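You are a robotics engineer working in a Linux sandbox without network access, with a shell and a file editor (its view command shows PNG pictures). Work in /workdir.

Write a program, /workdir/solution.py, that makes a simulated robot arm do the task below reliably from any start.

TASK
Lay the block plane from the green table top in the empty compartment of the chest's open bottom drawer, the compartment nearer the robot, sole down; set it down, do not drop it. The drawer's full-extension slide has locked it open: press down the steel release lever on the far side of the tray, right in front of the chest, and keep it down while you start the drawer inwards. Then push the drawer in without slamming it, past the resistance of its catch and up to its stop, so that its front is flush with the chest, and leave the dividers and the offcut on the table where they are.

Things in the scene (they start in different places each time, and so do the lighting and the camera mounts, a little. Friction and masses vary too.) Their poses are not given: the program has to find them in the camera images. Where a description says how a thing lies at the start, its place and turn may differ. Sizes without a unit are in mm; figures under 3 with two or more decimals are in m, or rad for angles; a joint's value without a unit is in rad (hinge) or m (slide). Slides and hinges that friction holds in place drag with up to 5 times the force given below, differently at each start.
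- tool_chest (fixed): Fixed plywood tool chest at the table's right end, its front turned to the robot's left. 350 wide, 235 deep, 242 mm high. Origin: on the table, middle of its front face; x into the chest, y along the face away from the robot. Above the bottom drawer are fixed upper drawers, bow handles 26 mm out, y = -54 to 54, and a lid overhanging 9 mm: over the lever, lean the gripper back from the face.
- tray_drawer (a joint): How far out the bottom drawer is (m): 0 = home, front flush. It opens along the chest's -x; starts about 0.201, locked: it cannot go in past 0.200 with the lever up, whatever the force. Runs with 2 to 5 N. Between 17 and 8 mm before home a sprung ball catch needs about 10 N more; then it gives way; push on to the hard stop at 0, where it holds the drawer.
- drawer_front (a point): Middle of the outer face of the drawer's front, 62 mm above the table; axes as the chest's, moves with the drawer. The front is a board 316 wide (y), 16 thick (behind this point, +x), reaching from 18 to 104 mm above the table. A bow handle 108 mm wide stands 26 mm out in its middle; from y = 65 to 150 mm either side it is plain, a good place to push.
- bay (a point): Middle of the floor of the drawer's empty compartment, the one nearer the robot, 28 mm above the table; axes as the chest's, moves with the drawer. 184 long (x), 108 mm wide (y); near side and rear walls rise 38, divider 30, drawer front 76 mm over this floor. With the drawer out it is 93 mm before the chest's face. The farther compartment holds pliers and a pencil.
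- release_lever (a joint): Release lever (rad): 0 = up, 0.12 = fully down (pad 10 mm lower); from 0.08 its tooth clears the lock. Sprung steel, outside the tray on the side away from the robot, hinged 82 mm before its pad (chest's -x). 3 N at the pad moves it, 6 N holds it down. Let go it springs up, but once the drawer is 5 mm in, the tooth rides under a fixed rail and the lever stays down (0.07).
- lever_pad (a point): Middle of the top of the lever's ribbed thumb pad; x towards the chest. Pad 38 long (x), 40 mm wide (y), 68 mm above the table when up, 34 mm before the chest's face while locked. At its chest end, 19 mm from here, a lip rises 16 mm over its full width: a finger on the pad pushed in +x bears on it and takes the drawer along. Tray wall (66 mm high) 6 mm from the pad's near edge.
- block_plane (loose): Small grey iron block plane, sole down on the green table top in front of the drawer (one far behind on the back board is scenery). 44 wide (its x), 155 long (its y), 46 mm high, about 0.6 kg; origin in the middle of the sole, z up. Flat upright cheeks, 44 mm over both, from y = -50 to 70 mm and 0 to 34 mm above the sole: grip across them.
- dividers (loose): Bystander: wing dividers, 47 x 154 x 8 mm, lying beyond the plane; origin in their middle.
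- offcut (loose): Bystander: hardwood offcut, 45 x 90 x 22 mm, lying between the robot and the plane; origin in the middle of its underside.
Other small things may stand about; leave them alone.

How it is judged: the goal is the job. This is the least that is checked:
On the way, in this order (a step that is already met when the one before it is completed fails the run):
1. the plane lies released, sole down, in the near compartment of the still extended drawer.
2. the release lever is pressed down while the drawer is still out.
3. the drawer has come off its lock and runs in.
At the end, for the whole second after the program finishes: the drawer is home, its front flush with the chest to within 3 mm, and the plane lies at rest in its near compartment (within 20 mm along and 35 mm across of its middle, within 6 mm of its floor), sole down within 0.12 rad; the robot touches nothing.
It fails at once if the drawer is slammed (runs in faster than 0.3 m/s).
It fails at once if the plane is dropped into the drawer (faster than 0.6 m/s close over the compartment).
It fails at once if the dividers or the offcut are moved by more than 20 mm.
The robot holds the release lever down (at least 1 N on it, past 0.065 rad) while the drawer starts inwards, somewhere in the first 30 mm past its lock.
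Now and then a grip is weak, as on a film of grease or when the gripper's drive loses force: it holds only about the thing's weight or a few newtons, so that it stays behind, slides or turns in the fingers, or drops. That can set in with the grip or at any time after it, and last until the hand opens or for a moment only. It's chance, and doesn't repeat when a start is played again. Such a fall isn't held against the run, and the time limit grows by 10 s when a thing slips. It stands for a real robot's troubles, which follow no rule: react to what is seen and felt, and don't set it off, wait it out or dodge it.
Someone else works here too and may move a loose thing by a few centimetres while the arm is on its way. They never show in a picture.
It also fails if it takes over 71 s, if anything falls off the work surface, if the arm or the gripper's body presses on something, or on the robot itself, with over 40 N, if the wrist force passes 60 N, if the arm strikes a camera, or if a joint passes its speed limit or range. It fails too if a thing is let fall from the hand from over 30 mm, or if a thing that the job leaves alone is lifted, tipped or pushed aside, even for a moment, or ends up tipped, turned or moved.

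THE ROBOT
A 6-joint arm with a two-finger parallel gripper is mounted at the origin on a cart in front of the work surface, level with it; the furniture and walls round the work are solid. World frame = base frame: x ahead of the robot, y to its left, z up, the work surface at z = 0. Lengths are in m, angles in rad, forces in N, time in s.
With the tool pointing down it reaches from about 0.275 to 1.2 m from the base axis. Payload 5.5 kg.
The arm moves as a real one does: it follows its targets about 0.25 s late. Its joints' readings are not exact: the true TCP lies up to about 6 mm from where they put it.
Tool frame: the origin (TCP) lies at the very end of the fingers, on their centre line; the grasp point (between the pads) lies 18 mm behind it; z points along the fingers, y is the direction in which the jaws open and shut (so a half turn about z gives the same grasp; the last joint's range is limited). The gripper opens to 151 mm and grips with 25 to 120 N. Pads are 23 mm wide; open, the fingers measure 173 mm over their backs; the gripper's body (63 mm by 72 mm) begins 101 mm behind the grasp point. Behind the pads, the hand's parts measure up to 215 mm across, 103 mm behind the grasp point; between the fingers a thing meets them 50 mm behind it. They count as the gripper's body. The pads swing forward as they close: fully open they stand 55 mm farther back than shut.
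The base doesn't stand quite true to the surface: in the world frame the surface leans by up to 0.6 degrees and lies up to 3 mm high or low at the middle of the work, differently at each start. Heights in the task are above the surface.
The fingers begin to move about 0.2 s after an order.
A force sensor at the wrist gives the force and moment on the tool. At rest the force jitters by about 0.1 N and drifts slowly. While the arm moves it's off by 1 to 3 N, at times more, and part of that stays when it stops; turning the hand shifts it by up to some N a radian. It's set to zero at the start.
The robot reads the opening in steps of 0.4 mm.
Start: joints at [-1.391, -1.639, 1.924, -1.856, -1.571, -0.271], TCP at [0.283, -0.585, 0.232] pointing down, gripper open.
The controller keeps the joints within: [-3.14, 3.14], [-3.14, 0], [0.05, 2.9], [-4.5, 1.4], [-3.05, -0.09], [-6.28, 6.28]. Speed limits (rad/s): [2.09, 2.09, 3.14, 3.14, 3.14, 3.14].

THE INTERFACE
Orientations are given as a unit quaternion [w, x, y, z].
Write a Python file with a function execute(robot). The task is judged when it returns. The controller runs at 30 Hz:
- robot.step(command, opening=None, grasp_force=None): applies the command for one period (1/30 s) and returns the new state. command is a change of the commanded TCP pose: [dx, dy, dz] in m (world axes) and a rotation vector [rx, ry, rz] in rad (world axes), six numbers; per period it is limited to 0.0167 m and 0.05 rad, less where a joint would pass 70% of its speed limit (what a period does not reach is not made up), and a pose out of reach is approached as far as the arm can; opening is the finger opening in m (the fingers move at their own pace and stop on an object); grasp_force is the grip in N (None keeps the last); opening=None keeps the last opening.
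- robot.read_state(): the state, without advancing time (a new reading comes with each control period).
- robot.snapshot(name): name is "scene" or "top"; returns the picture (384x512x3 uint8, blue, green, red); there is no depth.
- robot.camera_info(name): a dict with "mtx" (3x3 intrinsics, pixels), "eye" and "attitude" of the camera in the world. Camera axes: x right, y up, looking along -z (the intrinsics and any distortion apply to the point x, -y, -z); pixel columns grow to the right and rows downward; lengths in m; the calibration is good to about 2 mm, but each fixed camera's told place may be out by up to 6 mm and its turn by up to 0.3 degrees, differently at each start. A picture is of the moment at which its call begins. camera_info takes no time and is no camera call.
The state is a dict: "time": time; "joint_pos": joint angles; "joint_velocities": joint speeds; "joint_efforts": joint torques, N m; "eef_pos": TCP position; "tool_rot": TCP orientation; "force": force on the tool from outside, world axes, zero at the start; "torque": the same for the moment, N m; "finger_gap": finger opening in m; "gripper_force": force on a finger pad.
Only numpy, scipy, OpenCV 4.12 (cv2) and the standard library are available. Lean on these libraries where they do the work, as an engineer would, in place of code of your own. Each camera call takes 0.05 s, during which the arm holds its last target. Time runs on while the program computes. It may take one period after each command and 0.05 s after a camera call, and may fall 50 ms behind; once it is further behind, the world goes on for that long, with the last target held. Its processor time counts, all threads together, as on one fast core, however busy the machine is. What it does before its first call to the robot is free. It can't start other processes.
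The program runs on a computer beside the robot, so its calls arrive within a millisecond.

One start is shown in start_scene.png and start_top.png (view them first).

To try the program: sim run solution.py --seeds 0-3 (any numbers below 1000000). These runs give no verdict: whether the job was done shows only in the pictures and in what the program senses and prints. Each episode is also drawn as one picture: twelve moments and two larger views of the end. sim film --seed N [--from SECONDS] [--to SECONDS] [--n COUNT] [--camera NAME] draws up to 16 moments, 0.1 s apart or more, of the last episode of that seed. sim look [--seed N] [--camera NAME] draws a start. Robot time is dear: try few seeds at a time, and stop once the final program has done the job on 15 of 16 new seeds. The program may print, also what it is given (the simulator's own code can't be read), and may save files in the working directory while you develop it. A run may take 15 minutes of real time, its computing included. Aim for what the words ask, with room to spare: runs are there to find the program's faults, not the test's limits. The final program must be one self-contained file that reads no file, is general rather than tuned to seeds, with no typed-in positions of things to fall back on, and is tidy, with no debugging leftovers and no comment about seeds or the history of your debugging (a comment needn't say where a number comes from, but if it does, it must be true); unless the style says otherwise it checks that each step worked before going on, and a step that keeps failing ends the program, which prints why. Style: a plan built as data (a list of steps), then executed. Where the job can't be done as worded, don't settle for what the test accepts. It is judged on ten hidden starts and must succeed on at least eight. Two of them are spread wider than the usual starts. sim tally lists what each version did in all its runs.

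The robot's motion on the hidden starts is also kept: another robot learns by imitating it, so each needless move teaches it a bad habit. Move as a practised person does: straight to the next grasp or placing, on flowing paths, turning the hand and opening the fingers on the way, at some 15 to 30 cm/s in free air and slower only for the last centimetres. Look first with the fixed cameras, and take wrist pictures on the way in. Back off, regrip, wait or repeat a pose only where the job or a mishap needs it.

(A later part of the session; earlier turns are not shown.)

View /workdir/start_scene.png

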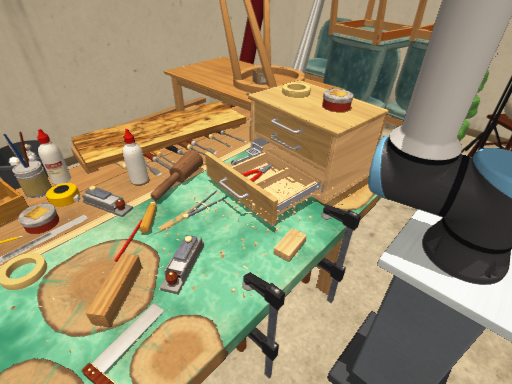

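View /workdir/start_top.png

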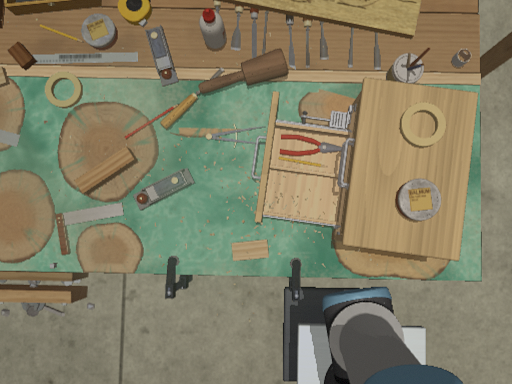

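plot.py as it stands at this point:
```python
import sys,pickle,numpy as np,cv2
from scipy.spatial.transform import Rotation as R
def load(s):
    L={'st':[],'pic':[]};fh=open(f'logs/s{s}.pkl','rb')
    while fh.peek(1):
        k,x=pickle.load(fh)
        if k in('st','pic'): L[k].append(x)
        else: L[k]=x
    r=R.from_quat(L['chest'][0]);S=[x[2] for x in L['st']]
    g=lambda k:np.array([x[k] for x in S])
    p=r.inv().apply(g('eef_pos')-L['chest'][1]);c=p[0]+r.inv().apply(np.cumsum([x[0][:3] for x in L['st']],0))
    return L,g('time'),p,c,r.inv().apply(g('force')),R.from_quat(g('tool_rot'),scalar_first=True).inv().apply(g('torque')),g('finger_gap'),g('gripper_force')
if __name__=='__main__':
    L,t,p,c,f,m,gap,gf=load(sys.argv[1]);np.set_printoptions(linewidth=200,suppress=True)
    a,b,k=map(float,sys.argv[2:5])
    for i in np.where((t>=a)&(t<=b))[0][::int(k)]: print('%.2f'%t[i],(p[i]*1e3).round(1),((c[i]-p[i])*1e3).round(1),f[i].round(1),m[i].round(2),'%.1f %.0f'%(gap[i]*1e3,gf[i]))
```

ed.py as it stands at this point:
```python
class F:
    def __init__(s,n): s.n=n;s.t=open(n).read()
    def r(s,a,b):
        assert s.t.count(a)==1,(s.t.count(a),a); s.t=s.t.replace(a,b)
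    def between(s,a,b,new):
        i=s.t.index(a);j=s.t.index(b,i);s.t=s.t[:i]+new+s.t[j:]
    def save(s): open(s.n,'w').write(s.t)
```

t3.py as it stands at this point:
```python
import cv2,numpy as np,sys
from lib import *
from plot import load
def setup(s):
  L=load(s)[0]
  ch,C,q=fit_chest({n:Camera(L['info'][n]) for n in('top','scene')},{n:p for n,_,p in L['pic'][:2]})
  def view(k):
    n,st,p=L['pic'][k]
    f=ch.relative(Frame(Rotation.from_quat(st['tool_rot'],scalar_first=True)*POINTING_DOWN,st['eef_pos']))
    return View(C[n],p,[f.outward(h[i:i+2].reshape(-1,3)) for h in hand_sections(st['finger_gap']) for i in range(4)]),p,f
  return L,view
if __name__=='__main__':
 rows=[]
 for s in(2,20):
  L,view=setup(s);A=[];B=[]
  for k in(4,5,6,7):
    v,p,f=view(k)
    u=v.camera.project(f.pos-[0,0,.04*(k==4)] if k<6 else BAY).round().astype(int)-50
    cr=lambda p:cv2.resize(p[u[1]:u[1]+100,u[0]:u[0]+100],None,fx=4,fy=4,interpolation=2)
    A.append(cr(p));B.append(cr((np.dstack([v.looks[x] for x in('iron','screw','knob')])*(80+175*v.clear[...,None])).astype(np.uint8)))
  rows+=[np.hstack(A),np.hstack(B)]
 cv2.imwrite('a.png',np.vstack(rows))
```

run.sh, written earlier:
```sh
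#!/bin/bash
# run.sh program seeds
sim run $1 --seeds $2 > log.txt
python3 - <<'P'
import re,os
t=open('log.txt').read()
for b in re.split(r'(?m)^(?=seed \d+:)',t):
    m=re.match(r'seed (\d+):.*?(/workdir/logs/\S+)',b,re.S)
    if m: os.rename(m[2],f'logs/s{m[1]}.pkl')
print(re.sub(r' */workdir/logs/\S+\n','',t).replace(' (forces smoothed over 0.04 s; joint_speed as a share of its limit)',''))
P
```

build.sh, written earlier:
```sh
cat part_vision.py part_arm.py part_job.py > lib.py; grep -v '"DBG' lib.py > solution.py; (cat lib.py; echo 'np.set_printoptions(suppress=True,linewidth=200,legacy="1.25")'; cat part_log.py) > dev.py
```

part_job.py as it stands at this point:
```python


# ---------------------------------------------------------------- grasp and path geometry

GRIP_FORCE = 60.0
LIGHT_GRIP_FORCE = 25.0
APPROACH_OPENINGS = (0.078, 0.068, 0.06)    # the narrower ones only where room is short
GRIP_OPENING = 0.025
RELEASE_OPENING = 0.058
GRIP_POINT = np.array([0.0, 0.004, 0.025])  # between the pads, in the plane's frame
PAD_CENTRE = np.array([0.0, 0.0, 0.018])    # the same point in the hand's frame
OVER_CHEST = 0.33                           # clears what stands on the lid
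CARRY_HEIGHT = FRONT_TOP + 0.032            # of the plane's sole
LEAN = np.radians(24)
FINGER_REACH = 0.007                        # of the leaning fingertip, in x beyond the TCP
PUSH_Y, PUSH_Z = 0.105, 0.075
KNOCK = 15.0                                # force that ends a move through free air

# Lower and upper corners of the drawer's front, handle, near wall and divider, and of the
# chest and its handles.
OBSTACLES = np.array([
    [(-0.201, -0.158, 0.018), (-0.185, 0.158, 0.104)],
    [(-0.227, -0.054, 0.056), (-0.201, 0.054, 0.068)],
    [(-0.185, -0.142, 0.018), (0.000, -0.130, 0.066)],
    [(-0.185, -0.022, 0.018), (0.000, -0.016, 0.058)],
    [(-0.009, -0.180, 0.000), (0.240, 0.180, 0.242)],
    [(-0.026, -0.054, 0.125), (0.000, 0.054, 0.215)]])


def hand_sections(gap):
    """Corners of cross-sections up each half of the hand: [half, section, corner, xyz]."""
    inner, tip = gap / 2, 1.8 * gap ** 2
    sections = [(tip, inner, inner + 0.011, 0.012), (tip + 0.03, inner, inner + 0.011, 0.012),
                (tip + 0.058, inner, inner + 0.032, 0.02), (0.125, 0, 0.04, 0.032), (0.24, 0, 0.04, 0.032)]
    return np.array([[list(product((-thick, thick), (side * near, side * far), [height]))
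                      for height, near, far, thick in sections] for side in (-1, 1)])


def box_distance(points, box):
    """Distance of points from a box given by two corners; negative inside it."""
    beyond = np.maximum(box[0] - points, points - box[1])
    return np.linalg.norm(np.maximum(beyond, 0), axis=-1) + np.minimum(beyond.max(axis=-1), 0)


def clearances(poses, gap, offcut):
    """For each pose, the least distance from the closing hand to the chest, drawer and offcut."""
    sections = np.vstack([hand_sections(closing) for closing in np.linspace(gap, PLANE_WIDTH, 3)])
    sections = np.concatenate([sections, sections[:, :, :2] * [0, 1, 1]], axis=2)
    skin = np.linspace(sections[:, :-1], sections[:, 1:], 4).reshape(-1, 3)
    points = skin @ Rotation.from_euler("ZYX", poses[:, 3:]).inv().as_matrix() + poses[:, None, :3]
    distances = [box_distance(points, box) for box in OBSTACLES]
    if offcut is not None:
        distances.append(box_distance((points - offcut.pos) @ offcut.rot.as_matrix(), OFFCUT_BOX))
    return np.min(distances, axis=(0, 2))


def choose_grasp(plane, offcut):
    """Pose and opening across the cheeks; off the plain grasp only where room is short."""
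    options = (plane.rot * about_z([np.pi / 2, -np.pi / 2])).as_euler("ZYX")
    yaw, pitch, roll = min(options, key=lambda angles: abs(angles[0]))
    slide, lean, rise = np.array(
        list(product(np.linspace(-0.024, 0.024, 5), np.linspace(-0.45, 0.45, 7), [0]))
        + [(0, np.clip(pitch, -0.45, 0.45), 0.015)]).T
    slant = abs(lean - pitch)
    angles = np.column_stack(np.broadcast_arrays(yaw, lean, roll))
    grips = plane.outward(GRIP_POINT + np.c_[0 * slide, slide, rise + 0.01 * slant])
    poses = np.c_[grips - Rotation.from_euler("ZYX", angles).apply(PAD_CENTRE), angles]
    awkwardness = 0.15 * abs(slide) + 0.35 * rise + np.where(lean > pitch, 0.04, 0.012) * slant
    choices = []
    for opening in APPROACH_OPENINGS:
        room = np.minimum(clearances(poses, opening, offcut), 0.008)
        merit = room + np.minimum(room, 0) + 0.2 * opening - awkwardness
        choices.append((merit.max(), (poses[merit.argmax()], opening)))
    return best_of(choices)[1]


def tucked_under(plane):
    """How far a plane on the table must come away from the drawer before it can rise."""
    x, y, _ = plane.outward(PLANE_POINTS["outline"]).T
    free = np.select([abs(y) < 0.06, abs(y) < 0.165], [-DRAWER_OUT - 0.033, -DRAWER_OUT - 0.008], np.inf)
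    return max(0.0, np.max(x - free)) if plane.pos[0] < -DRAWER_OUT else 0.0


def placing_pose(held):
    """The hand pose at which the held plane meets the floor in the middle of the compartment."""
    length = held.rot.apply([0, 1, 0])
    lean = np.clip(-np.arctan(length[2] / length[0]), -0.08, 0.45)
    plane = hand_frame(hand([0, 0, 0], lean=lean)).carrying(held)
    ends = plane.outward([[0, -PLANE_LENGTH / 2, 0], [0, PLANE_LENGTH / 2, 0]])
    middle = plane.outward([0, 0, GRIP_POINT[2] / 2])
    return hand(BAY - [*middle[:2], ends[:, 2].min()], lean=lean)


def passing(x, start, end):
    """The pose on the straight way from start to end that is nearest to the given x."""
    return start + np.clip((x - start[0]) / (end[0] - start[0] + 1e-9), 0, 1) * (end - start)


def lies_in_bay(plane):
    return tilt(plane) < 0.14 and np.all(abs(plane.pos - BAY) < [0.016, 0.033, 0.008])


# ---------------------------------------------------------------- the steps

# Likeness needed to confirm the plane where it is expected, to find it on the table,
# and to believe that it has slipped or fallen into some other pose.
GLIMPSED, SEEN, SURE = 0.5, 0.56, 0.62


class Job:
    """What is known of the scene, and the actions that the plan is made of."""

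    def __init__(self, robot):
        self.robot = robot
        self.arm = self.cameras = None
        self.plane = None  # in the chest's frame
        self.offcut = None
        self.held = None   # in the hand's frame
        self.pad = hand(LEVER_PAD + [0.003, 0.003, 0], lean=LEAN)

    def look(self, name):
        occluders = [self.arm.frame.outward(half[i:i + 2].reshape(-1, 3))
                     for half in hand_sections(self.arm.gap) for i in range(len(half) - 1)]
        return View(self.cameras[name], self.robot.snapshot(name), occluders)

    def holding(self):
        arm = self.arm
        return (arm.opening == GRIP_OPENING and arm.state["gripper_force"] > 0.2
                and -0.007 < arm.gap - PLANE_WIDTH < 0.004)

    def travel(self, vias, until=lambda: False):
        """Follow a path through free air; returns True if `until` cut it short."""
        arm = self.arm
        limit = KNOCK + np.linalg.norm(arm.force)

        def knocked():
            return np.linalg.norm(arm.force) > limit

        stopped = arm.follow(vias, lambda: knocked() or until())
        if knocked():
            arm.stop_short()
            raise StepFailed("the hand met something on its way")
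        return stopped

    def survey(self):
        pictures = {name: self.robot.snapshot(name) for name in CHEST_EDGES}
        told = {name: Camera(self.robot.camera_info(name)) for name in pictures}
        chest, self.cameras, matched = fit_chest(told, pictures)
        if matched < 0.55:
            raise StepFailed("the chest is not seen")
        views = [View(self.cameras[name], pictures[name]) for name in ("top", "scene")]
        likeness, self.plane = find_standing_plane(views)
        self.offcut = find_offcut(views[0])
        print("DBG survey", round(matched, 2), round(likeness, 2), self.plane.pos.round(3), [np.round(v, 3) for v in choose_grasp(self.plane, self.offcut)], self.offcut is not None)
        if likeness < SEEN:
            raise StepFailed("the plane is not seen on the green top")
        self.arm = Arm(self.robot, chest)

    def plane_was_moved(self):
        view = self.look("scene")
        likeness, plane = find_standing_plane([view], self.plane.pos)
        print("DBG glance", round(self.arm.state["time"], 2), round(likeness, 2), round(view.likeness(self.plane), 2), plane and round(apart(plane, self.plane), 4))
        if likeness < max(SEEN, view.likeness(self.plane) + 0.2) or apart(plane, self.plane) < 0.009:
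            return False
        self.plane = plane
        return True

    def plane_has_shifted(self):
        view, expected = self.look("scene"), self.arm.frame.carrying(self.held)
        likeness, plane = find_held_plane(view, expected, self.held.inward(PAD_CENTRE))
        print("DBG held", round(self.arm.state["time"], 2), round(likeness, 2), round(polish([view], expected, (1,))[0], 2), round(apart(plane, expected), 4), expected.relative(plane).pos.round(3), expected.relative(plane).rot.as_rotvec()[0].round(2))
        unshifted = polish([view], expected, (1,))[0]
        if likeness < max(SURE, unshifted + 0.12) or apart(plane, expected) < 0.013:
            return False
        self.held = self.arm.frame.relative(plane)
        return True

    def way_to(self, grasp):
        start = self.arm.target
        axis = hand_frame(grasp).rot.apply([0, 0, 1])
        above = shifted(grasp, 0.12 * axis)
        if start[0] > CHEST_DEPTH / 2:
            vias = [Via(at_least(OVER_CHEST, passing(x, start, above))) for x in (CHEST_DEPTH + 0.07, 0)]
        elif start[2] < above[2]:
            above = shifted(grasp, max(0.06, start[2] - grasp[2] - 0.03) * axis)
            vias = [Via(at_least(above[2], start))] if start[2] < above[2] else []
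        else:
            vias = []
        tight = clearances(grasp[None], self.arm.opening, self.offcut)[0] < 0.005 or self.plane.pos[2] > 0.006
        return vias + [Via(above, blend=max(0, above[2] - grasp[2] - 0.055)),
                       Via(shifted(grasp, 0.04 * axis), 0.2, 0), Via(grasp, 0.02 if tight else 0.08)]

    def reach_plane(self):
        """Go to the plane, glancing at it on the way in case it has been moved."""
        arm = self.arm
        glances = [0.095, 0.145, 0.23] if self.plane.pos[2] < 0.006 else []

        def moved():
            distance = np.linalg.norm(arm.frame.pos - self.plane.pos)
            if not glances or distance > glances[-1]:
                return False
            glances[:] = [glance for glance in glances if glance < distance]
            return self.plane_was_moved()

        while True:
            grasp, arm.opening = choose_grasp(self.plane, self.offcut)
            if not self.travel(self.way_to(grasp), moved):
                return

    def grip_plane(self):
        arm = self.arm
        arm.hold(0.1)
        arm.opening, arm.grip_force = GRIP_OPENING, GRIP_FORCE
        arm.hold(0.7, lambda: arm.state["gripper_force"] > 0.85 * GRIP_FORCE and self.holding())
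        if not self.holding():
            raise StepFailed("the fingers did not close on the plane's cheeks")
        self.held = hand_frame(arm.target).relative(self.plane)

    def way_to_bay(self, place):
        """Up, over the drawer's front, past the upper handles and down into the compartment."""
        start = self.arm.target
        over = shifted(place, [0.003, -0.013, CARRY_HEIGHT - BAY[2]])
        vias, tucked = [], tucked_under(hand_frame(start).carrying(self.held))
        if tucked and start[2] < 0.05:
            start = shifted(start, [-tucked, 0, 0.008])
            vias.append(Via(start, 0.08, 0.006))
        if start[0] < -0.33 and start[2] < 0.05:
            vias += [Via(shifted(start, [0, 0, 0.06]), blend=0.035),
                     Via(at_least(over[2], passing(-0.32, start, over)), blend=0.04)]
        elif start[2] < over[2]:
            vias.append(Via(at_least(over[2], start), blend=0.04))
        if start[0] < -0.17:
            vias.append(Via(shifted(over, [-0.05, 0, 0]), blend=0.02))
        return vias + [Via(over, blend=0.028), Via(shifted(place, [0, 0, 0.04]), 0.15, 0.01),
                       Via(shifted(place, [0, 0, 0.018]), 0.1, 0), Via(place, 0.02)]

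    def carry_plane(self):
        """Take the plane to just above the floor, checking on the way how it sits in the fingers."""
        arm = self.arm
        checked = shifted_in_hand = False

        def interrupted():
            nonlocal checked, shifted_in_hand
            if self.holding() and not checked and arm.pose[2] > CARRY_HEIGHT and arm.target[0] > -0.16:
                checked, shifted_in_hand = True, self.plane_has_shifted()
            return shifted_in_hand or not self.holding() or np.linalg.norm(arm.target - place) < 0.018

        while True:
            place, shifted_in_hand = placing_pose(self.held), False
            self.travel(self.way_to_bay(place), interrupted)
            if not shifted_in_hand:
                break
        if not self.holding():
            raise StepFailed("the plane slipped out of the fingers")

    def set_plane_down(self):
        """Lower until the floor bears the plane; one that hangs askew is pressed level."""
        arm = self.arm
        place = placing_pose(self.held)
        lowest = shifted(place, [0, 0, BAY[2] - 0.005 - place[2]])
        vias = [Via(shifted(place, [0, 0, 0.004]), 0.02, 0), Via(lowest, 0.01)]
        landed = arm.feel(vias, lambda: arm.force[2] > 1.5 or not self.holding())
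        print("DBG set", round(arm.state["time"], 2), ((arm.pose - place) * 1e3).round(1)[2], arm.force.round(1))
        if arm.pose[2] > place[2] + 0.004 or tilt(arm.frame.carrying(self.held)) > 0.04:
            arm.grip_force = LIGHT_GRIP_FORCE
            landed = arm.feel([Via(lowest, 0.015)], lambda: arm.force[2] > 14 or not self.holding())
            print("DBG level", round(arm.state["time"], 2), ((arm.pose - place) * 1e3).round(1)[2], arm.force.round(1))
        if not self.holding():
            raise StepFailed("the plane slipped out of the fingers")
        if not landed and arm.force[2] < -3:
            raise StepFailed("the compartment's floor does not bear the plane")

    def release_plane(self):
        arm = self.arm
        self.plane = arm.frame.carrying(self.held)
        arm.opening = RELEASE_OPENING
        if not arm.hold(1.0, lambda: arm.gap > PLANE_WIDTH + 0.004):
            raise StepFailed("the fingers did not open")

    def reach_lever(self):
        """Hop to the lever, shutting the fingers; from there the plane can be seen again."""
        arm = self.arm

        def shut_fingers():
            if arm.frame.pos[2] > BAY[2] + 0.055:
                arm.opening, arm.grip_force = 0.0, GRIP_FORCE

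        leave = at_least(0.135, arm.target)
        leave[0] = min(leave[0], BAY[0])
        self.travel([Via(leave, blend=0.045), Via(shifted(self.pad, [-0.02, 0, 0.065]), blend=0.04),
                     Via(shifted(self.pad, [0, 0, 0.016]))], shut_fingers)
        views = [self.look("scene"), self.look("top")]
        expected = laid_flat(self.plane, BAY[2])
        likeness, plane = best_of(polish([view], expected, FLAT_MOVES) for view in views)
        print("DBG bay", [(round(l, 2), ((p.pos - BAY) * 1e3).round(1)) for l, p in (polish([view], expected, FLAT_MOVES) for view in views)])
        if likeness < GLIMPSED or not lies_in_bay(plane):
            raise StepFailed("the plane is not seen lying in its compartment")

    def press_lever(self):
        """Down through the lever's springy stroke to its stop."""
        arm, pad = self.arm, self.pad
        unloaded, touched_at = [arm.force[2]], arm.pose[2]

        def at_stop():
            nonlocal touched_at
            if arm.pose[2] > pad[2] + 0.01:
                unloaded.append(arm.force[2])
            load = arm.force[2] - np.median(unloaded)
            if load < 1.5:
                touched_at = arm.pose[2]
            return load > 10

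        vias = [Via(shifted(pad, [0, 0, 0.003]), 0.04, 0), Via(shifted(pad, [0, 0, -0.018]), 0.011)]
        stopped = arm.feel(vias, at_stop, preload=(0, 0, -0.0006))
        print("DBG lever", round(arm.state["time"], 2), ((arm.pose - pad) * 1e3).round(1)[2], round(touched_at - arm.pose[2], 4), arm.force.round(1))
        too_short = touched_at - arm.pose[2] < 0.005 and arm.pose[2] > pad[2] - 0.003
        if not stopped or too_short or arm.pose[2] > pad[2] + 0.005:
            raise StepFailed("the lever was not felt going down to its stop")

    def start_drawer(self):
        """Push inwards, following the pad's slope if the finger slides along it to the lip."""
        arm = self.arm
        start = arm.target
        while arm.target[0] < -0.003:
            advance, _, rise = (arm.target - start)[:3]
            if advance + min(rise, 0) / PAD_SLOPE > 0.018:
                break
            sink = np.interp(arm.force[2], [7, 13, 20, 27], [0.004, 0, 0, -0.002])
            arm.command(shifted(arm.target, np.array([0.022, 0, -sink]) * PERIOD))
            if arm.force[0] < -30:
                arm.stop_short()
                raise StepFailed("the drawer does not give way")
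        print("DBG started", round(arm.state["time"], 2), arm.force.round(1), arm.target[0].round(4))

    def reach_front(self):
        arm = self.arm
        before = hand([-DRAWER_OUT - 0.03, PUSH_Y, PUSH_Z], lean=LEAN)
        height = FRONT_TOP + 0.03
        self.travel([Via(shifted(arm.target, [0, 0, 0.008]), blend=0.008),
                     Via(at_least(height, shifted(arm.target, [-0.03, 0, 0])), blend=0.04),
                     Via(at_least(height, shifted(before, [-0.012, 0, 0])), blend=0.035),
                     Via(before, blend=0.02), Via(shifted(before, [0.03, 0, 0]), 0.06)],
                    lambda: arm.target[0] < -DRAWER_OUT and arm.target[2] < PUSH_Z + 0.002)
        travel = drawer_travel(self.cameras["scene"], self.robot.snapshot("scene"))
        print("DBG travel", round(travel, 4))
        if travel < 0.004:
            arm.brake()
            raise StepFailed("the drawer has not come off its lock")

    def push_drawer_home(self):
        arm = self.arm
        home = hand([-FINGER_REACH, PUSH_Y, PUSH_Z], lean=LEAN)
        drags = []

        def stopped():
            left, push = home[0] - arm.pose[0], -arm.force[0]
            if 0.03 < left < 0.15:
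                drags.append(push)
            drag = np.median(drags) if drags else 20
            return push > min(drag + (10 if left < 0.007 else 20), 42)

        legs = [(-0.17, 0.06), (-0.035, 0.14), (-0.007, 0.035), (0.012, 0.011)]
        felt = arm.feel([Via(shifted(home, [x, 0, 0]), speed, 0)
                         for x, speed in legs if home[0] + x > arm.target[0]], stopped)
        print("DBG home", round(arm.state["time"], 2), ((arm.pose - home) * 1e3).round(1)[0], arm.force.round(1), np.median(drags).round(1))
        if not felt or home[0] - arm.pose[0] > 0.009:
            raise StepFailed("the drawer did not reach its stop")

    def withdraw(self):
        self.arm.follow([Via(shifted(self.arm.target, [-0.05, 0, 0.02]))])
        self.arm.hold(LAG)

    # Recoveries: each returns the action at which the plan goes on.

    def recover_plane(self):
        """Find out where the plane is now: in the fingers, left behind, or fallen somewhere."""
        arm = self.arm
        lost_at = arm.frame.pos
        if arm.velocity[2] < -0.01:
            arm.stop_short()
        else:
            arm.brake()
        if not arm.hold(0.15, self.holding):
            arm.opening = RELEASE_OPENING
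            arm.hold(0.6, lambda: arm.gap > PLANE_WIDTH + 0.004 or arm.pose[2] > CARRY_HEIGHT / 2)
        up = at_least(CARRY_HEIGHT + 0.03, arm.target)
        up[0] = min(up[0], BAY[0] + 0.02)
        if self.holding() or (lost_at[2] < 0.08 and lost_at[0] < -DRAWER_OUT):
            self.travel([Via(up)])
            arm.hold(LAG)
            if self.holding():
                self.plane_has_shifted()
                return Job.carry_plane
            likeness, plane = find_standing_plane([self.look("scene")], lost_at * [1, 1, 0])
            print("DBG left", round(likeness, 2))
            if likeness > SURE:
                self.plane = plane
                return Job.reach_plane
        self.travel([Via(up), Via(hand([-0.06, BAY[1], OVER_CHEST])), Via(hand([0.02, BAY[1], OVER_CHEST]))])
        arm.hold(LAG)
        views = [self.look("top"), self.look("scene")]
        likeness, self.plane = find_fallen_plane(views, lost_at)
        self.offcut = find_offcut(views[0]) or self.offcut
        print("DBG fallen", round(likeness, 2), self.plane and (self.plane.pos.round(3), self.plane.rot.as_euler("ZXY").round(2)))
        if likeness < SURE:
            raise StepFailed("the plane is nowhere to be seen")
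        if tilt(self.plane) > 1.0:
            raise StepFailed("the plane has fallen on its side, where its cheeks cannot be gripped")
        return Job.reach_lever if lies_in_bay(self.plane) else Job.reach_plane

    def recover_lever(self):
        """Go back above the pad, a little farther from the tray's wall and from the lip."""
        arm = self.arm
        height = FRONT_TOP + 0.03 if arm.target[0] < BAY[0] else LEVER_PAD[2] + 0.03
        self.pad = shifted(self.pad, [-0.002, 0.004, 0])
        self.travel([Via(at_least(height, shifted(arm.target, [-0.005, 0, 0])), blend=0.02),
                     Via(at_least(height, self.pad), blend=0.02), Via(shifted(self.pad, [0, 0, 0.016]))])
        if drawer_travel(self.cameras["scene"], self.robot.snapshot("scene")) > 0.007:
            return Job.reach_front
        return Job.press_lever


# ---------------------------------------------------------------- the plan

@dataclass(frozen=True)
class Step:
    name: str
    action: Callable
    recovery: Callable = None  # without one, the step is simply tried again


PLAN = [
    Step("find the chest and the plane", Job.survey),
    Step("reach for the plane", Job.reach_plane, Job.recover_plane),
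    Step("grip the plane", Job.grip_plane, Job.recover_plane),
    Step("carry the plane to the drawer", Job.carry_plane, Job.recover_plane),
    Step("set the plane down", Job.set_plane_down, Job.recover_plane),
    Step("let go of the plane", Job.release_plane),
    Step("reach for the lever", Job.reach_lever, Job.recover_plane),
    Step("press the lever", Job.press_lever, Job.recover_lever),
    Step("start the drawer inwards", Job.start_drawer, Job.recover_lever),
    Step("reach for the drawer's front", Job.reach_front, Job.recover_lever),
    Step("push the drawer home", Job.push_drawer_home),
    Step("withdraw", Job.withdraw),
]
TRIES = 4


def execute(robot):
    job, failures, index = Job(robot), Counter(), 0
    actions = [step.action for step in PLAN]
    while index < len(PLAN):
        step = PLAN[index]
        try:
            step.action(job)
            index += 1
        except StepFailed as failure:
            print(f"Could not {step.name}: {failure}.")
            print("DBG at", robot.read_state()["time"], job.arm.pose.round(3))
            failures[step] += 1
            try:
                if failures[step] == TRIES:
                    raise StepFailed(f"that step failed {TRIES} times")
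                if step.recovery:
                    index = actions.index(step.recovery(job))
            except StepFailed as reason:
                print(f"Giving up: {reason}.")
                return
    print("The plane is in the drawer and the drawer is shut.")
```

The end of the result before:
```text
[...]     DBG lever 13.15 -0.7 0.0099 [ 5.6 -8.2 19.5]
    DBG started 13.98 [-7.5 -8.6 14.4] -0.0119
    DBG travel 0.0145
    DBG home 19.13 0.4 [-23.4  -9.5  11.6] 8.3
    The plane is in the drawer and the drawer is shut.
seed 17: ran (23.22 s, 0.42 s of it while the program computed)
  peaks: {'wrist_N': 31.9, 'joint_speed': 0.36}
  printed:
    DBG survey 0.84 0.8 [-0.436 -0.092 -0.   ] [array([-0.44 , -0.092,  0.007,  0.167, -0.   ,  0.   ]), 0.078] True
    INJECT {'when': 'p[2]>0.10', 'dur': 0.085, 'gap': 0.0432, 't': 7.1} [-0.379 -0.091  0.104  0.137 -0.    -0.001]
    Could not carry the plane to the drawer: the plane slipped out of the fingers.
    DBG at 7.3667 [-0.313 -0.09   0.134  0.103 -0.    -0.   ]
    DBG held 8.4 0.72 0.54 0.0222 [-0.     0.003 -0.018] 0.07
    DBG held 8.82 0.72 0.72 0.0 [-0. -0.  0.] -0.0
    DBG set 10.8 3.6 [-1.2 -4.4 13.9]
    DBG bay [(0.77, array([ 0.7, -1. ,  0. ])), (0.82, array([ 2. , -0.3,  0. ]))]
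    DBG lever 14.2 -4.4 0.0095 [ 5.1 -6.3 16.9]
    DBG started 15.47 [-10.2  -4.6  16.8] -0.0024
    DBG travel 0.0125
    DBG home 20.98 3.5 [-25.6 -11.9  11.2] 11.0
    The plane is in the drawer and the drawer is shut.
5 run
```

```bash
cd /workdir; python3 plot.py 9 6.4 7.5 1; python3 plot.py 14 18.4 20.9 4; sim tally
```

```text
6.41 [-455.8 -117.7    7.5] [-0.   0.  -0.5] [-0.1 -0.1 -0.6] [ 0.02  0.03 -0.  ] 58.2 0
6.44 [-455.8 -117.7    7.4] [-0.   0.  -0.4] [ 0.2 -0.2 -0.4] [ 0.03  0.03 -0.01] 53.1 0
6.47 [-455.8 -117.7    7.3] [-0.   0.  -0.3] [ 0.2 -0.2  2.5] [-0.59  0.01  0.02] 47.7 1
6.51 [-455.7 -117.7    7.2] [-0.   0.1 -0.2] [-9.5 11.4 19.9] [ 3.62 -0.52 -0.01] 42.6 13
6.54 [-456.1 -117.     7.8] [ 0.3 -0.6 -0.8] [-1.5  0.6  7.9] [ 0.07 -0.39  0.  ] 40.8 64
6.58 [-456.1 -117.1    7.7] [ 0.3 -0.6 -0.3] [-0.1 -0.9  9.1] [-0.54 -0.2   0.  ] 40.8 64
6.61 [-456.1 -117.1    7.7] [ 0.3 -0.6  0.9] [ 0.3 -1.2  9.9] [-0.66 -0.17  0.  ] 40.8 64
6.64 [-456.1 -117.1    7.7] [ 0.3 -0.6  2.8] [-0.3 -0.5  7.6] [-0.26 -0.15  0.  ] 40.8 64
6.67 [-456.1 -117.1    7.8] [ 0.3 -0.6  5.4] [-1.   1.1  1.6] [ 0.41 -0.    0.  ] 40.8 63
6.71 [-455.9 -117.4    7.8] [ 0.2 -0.3  8.9] [-0.2  0.6 -2.4] [0.14 0.05 0.01] 40.8 62
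6.74 [-455.8 -117.7    8.1] [-0.   0.  12.9] [-0.1  0.1 -4.4] [ 0.09  0.03 -0.  ] 40.8 62
6.78 [-455.6 -117.9    8.9] [-0.1  0.3 17.2] [ 0.3 -0.1 -4.3] [ 0.04  0.03 -0.01] 41.5 49
6.81 [-455.6 -118.    10.2] [-0.2  0.3 21.7] [-0.5  0.4 -2.3] [ 0.17  0.02 -0.  ] 42.2 18
6.84 [-455.6 -118.    12.1] [ 0.1  0.3 26.4] [-0.5  0.4 -2.5] [ 0.13  0.02 -0.  ] 42.6 14
6.88 [-455.6 -118.    14.6] [ 1.1  0.4 31.2] [-0.4  0.3 -2.5] [0.13 0.02 0.  ] 42.6 13
6.91 [-455.6 -117.9   17.7] [ 3.1  0.5 35.8] [-0.3  0.5 -2.2] [0.1  0.02 0.  ] 42.6 12
6.94 [-455.5 -117.8   21.4] [ 6.   0.6 39.1] [ 0.3  0.4 -1.8] [ 0.27 -0.03 -0.01] 42.6 11
6.97 [-455.2 -117.7   25.8] [ 9.7  0.8 41.1] [-1.3 -0.2 -1.4] [ 0.32 -0.06 -0.  ] 42.6 10
7.01 [-454.7 -117.6   30.7] [14.1  1.1 42. ] [-1.7 -0.3 -0.7] [ 0.27 -0.1  -0.01] 42.6 5
7.04 [-453.8 -117.4   36.1] [19.2  1.3 42. ] [-1.3 -0.5 -1.5] [ 0.08 -0.1  -0.  ] 34.6 0
7.08 [-452.4 -117.1   41.7] [23.4  1.5 40.6] [ 1.2 -3.1 -3.1] [-0.83 -0.16 -0.  ] 30.9 11
7.11 [-450.3 -116.8   47.5] [26.3  1.6 38.7] [ 0.2 -0.7 -2.3] [-0.19 -0.15 -0.01] 26.9 0
7.14 [-447.6 -116.5   53.2] [28.1  1.6 36.4] [-0.2  0.5 -0.4] [ 0.1  -0.11  0.  ] 25.1 0
7.17 [-444.4 -116.1   58.8] [28.7  1.5 33.7] [ 0.9 -0.2  0.2] [ 0.08 -0.07 -0.  ] 25.1 0
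7.21 [-440.8 -115.7   64.1] [28.4  1.4 30.9] [0.9 1.  0.9] [ 0.05 -0.03  0.  ] 25.1 0
7.24 [-437.  -115.4   69.1] [27.3  1.3 27.9] [-0.2 -0.1 -0.6] [ 0.04  0.01 -0.  ] 25.1 0
7.28 [-433.1 -115.    73.7] [25.4  1.1 24.9] [ 1.7 -0.1  0.1] [0.02 0.05 0.  ] 25.1 0
7.31 [-429.3 -114.7   77.9] [23.1  0.9 21.8] [ 1.5 -0.6  0.1] [ 0.01  0.08 -0.  ] 25.1 0
7.34 [-425.7 -114.5   81.7] [20.2  0.7 18.5] [1.1 0.6 0.6] [-0.01  0.1   0.  ] 25.1 0
7.38 [-422.3 -114.2   85.1] [17.2  0.5 15.4] [2.1 0.3 0.8] [-0.03  0.11 -0.  ] 25.1 0
7.41 [-419.2 -114.1   88. ] [14.1  0.3 12.5] [ 1.1 -0.2  0.8] [-0.03  0.14 -0.  ] 25.1 0
7.44 [-416.6 -113.9   90.5] [11.5  0.2 10. ] [ 1.2 -0.1  0.8] [-0.04  0.14  0.  ] 25.1 0
7.47 [-414.3 -113.8   92.6] [9.2 0.1 7.9] [ 0.9 -1.3  0.4] [-0.03  0.13  0.01] 25.1 0
18.41 [-60.1 104.9  74.7] [20.9  0.1  0.3] [-4.9 -6.5  3.7] [-2.42 -2.82  0.07] 0.0 3
18.54 [-48.2 104.8  74.7] [13.6  0.2  0.3] [-7.5 -5.6  4.2] [-2.31 -2.83  0.07] 0.0 3
18.68 [-40.5 104.7  74.7] [10.6  0.3  0.3] [-6.6 -6.3  5.2] [-2.4  -2.86  0.07] 0.0 3
18.81 [-34.7 104.7  74.7] [9.5 0.3 0.3] [-7.7 -5.9  4.9] [-2.34 -2.94  0.07] 0.0 3
18.94 [-29.6 104.6  74.7] [9.1 0.4 0.3] [-6.7 -5.6  3.9] [-2.39 -2.94  0.06] 0.0 3
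19.07 [-24.8 104.6  74.7] [9.  0.4 0.3] [-6.7 -5.9  4.3] [-2.42 -2.96  0.07] 0.0 4
19.21 [-20.1 104.6  74.7] [7.1 0.4 0.3] [-6.4 -6.2  4.2] [-2.38 -2.95  0.07] 0.0 3
19.34 [-16.6 104.6  74.7] [5.1 0.4 0.3] [-12.9  -8.4   8.6] [-3.32 -4.43  0.1 ] 0.0 6
19.48 [-14.1 104.6  74.7] [4.  0.4 0.3] [-10.9  -7.9   8. ] [-3.09 -4.03  0.09] 0.0 6
19.61 [-12.2 104.6  74.7] [3.5 0.4 0.3] [-10.5  -7.6   7.3] [-3.04 -3.72  0.08] 0.0 5
19.74 [-10.5 104.5  74.7] [3.3 0.5 0.3] [-9.5 -7.3  6.6] [-2.95 -3.48  0.09] 0.0 5
19.88 [ -8.9 104.5  74.7] [3.2 0.5 0.3] [-8.9 -6.8  6.4] [-2.87 -3.28  0.08] 0.0 4
20.01 [ -7.4 104.5  74.7] [3.2 0.5 0.3] [-7.9 -6.9  5.7] [-2.72 -3.12  0.08] 0.0 4
20.14 [ -5.9 104.5  74.7] [3.1 0.5 0.3] [-7.6 -6.4  5.2] [-2.5  -3.03  0.07] 0.0 4
20.27 [ -4.4 104.5  74.7] [3.1 0.5 0.3] [-6.5 -5.6  3.8] [-2.25 -2.89  0.07] 0.0 3
20.41 [ -2.9 104.5  74.7] [3.1 0.5 0.3] [-5.9 -5.5  3.6] [-2.18 -2.72  0.06] 0.0 3
20.54 [ -1.4 104.6  74.7] [3.  0.4 0.3] [-5.1 -4.9  3.1] [-2.01 -2.61  0.07] 0.0 3
20.68 [ -0.1 104.6  74.6] [3.2 0.4 0.4] [-12.9  -6.4   7.2] [-2.69 -4.72  0.07] 0.0 7
20.81 [  0.4 104.7  74.6] [-0.7 -0.   0.3] [-29.1 -12.   17.1] [-4.76 -8.83  0.12] 0.0 15
version 1, grab.py: 2 runs, on seeds 0-1; peak wrist force 0 N, highest fall 0 mm, largest shift of a thing to be left alone 0 mm
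version 2, grab.py: 24 runs, on seeds 0-23; peak wrist force 0 N, highest fall 0 mm, largest shift of a thing to be left alone 0 mm
version 3, x.py: 1 runs, on seeds 0; peak wrist force 57 N, highest fall 0 mm, largest shift of a thing to be left alone 202 mm
version 4, dev.py: 6 runs, on seeds 1-6; peak wrist force 64 N, highest fall 0 mm, largest shift of a thing to be left alone 202 mm
version 5, dev.py: 6 runs, on seeds 2,8,11,19-20,23; peak wrist force 31 N, highest fall 0 mm, largest shift of a thing to be left alone 202 mm
version 6, dev.py: 6 runs, on seeds 7,9-10,12-13,18; peak wrist force 87 N, highest fall 89 mm, largest shift of a thing to be left alone 203 mm
version 7, dev.py: 6 runs, on seeds 7,9,13-14,16-17; peak wrist force 72 N, highest fall 97 mm, largest shift of a thing to be left alone 202 mm
version 8, dev.py: 5 runs, on seeds 9,14-17; peak wrist force 34 N, highest fall 68 mm, largest shift of a thing to be left alone 202 mm
The program as it stands hasn't run.
```

```bash
cd /workdir; python3 - <<'E'
from ed import F
j=F('part_job.py')
j.r('FINGER_REACH = 0.007','FINGER_REACH = 0.005');j.r('(0.012, 0.011)','(0.014, 0.011)')
j.r('if home[0] + x > arm.target[0]]','if x > min(arm.target[0] - home[0], 0)]')
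j.r('''        self.pad = hand(''','''        self.stowed = False
        self.pad = hand(''')
j.r('''shut_fingers)
        views''','''shut_fingers)

    def confirm_plane(self):
        if self.stowed:
            return
        views''')
j.r('''    Step("press the lever"''','''    Step("see the plane in its compartment", Job.confirm_plane, Job.recover_plane),
    Step("press the lever"''')
j.r('"the plane is not seen lying in its compartment"','"it does not lie where it was set down"')
j.r('''        return Job.reach_lever if lies_in_bay(self.plane) else''','''        self.stowed = lies_in_bay(self.plane)
        return Job.reach_lever if self.stowed else''')
j.r('''        checked = shifted_in_hand = False
''','''        arm.grip_force = GRIP_FORCE
        checked = shifted_in_hand = False
''')
j.r('''        self.held = hand_frame(arm.target)''','''        if arm.state["gripper_force"] < 0.5 * GRIP_FORCE:
            raise StepFailed("the grip is weak")
        self.held = hand_frame(arm.target)''')
j.r('''    def recover_plane(self):''','''    def recover_grip(self):
        """A plane that is between the fingers is gripped afresh on the spot."""
        if not self.holding():
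            return self.recover_plane()
        self.open_fingers()
        return Job.grip_plane

    def recover_plane(self):''')
j.between('    def release_plane','    def reach_lever','''    def open_fingers(self):
        self.arm.opening = RELEASE_OPENING
        if not self.arm.hold(1.0, lambda: self.arm.gap > PLANE_WIDTH + 0.004):
            raise StepFailed("the fingers did not open")

    def release_plane(self):
        self.plane = self.arm.frame.carrying(self.held)
        self.open_fingers()

''')
j.r('Job.grip_plane, Job.recover_plane','Job.grip_plane, Job.recover_grip')
j.r('''        if not arm.hold(0.15, self.holding):
            arm.opening = RELEASE_OPENING
            arm.hold(0.6, lambda: arm.gap > PLANE_WIDTH + 0.004 or arm.pose[2] > CARRY_HEIGHT / 2)
''','''        if arm.opening < RELEASE_OPENING and not arm.hold(0.15, self.holding):
            self.open_fingers()
''')
j.save()
E
echo '{}' > inj.json; sh build.sh; cat > t7.py <<'E'
from t3 import *
A=[]
for s in sys.argv[1:]:
    L=load(s)[0];T=[p for n,_,p in L['pic'] if n=='top']
    g=[cv2.cvtColor(x,cv2.COLOR_BGR2GRAY) for x in(T[0],T[-1])]
    A.append(cv2.resize(np.dstack([g[0],g[1],g[1]])[40:290,100:350],None,fx=2,fy=2))
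cv2.imwrite('a.png',np.vstack([np.hstack(A[i:i+3]) for i in range(0,len(A),3)]))
E
./run.sh dev.py 100-105 | grep -v -e drawn; python3 t7.py 100 101 102 103 104 105
```

View /workdir/a.png

```text
seed 100: ran (21.44 s, 0.39 s of it while the program computed)
  peaks: {'wrist_N': 21.67, 'joint_speed': 0.35}
  printed:
    DBG survey 0.94 0.77 [-0.348 -0.092 -0.   ] [array([-0.349, -0.096,  0.007,  1.255, -0.   ,  0.   ]), 0.078] True
    DBG glance 4.26 0.8 0.78 0.002
    DBG glance 4.67 0.81 0.79 0.0022
    DBG glance 4.92 0.82 0.8 0.0022
    DBG held 7.84 0.69 0.65 0.0296 [-0.     0.013  0.008] 0.56
    DBG set 10.19 0.3 [ 0.1 -4.8 11.3]
    DBG bay [(0.78, array([3.9, 0.2, 0. ])), (0.8, array([ 4.2, -0.5,  0. ]))]
    DBG lever 13.72 -5.3 0.0104 [ 1.2 -6.9 16.6]
    DBG started 14.56 [-2.5 -7.6 13.3] -0.0124
    DBG travel 0.0155
    DBG home 19.21 -5.8 [-19.3  -4.4   5.4] 4.0
    The plane is in the drawer and the drawer is shut.
seed 101: ran (22.15 s, 0.43 s of it while the program computed)
  peaks: {'wrist_N': 30.96, 'joint_speed': 0.32}
  printed:
    DBG survey 0.92 0.81 [-0.462 -0.021 -0.   ] [array([-0.465, -0.024,  0.007,  0.682, -0.   ,  0.   ]), 0.078] True
    DBG glance 4.4 0.78 0.78 0.0011
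    DBG glance 4.82 0.78 0.78 0.0013
    DBG glance 5.07 0.78 0.78 0.001
    DBG held 7.98 0.66 0.65 0.0215 [0.    0.018 0.007] 0.42
    DBG set 10.23 0.5 [-1.1 -4.2 11.1]
    DBG bay [(0.79, array([0.4, 2.4, 0. ])), (0.84, array([0.3, 1.7, 0. ]))]
    DBG lever 13.53 -2.5 0.0094 [ 5.8 -6.5 15.7]
    DBG started 14.37 [-7.6 -7.  13.2] -0.0118
    DBG travel 0.0145
    DBG home 19.92 4.3 [-23.7 -10.8  13. ] 9.6
    The plane is in the drawer and the drawer is shut.
seed 102: ran (21.57 s, 0.48 s of it while the program computed)
  peaks: {'wrist_N': 25.23, 'joint_speed': 0.34}; upsets: ['block_plane was moved 26 mm at 4.0 s']
  printed:
    DBG survey 0.83 0.75 [-0.349 -0.129 -0.   ] [array([-0.352, -0.132,  0.007,  0.758, -0.   ,  0.   ]), 0.078] True
    DBG glance 4.05 0.76 0.16 0.0253
    DBG glance 4.47 0.76 0.76 0.0003
    DBG glance 4.72 0.75 0.75 0.0007
    DBG held 7.4 0.68 0.66 0.0535 [ 0.     0.014 -0.001] 0.84
    DBG set 9.75 -0.0 [-1.3 -6.5 16.4]
    DBG bay [(0.81, array([-2.4,  2.9,  0. ])), (0.85, array([-2.1,  3.1,  0. ]))]
    DBG lever 13.32 -5.5 0.0099 [ 1.3 -7.4 17.2]
    DBG started 14.15 [-4.1 -7.4 13.1] -0.0122
    DBG travel 0.0155
    DBG home 19.33 0.2 [-21.3  -6.9   7.7] 5.0
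    The plane is in the drawer and the drawer is shut.
seed 103: ran (22.11 s, 0.56 s of it while the program computed)
  peaks: {'wrist_N': 30.38, 'joint_speed': 0.4}; upsets: ['block_plane was moved 18 mm at 4.4 s']
  printed:
    DBG survey 0.88 0.8 [-0.353 -0.026 -0.   ] [array([-0.356, -0.023,  0.007, -0.84 , -0.   ,  0.   ]), 0.078] True
    DBG glance 4.46 0.82 0.34 0.0189
    DBG glance 4.88 0.82 0.82 0.0004
    DBG glance 5.12 0.82 0.82 0.0007
    DBG held 7.91 0.67 0.63 0.0042 [-0.     0.003 -0.003] -0.0
    DBG set 10.16 1.1 [-0.8 -4.7 14.5]
    DBG bay [(0.77, array([-3.7, -0.3,  0. ])), (0.67, array([-4.1, -1.4,  0. ]))]
    DBG lever 13.62 -4.3 0.0094 [ 5.4 -7.6 18. ]
    DBG started 14.46 [-8.  -8.  13.8] -0.0118
    DBG travel 0.016
    DBG home 19.88 2.6 [-24.6  -9.4  12.8] 8.8
    The plane is in the drawer and the drawer is shut.
seed 104: ran (22.23 s, 0.42 s of it while the program computed)
  peaks: {'wrist_N': 22.83, 'joint_speed': 0.4}
  printed:
    DBG survey 0.85 0.77 [-0.327  0.017 -0.   ] [array([-0.328,  0.02 ,  0.007, -1.145, -0.   ,  0.   ]), 0.078] True
    DBG glance 4.32 0.77 0.74 0.0035
    DBG glance 4.73 0.77 0.73 0.0036
    DBG glance 4.98 0.85 0.8 0.0045
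    DBG held 8.0 0.74 0.66 0.0042 [ 0.     0.003 -0.003] -0.0
    DBG set 10.42 -0.2 [-0.2 -5.7 16.1]
    DBG bay [(0.78, array([-7.3, -4.7,  0. ])), (0.85, array([-4.6, -3.8,  0. ]))]
    DBG lever 13.92 -5.0 0.0093 [ 1.2 -6.1 14.9]
    DBG started 14.78 [-2.9 -7.4 13. ] -0.0116
    DBG travel 0.0175
    DBG home 20.0 0.6 [-19.8  -5.5   6.1] 4.2
    The plane is in the drawer and the drawer is shut.
seed 105: ran (22.4 s, 0.52 s of it while the program computed)
  peaks: {'wrist_N': 27.36, 'joint_speed': 0.37}; upsets: ['block_plane was moved 29 mm at 4.6 s']
  printed:
    DBG survey 0.85 0.78 [-0.504 -0.176 -0.   ] [array([-0.5  , -0.175,  0.007,  0.137, -0.   ,  0.   ]), 0.078] True
    DBG glance 4.48 0.75 0.74 0.0011
    DBG glance 4.9 0.8 0.2 0.0291
    DBG glance 5.18 0.77 0.77 0.0004
    DBG held 8.33 0.73 0.72 0.0088 [-0.     0.001  0.006] 0.07
    DBG set 10.65 -0.2 [-0.7 -5.3 12.5]
    DBG bay [(0.6, array([-0.7, -9.5,  0. ])), (0.85, array([-0.4,  3. ,  0. ]))]
    DBG lever 13.95 -2.5 0.0094 [ 1.8 -6.9 16.4]
    DBG started 14.78 [-5.6 -7.1 13.2] -0.012
    DBG travel 0.0155
    DBG home 20.17 2.5 [-22.3  -8.4   9.9] 6.4
    The plane is in the drawer and the drawer is shut.
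6 run
```

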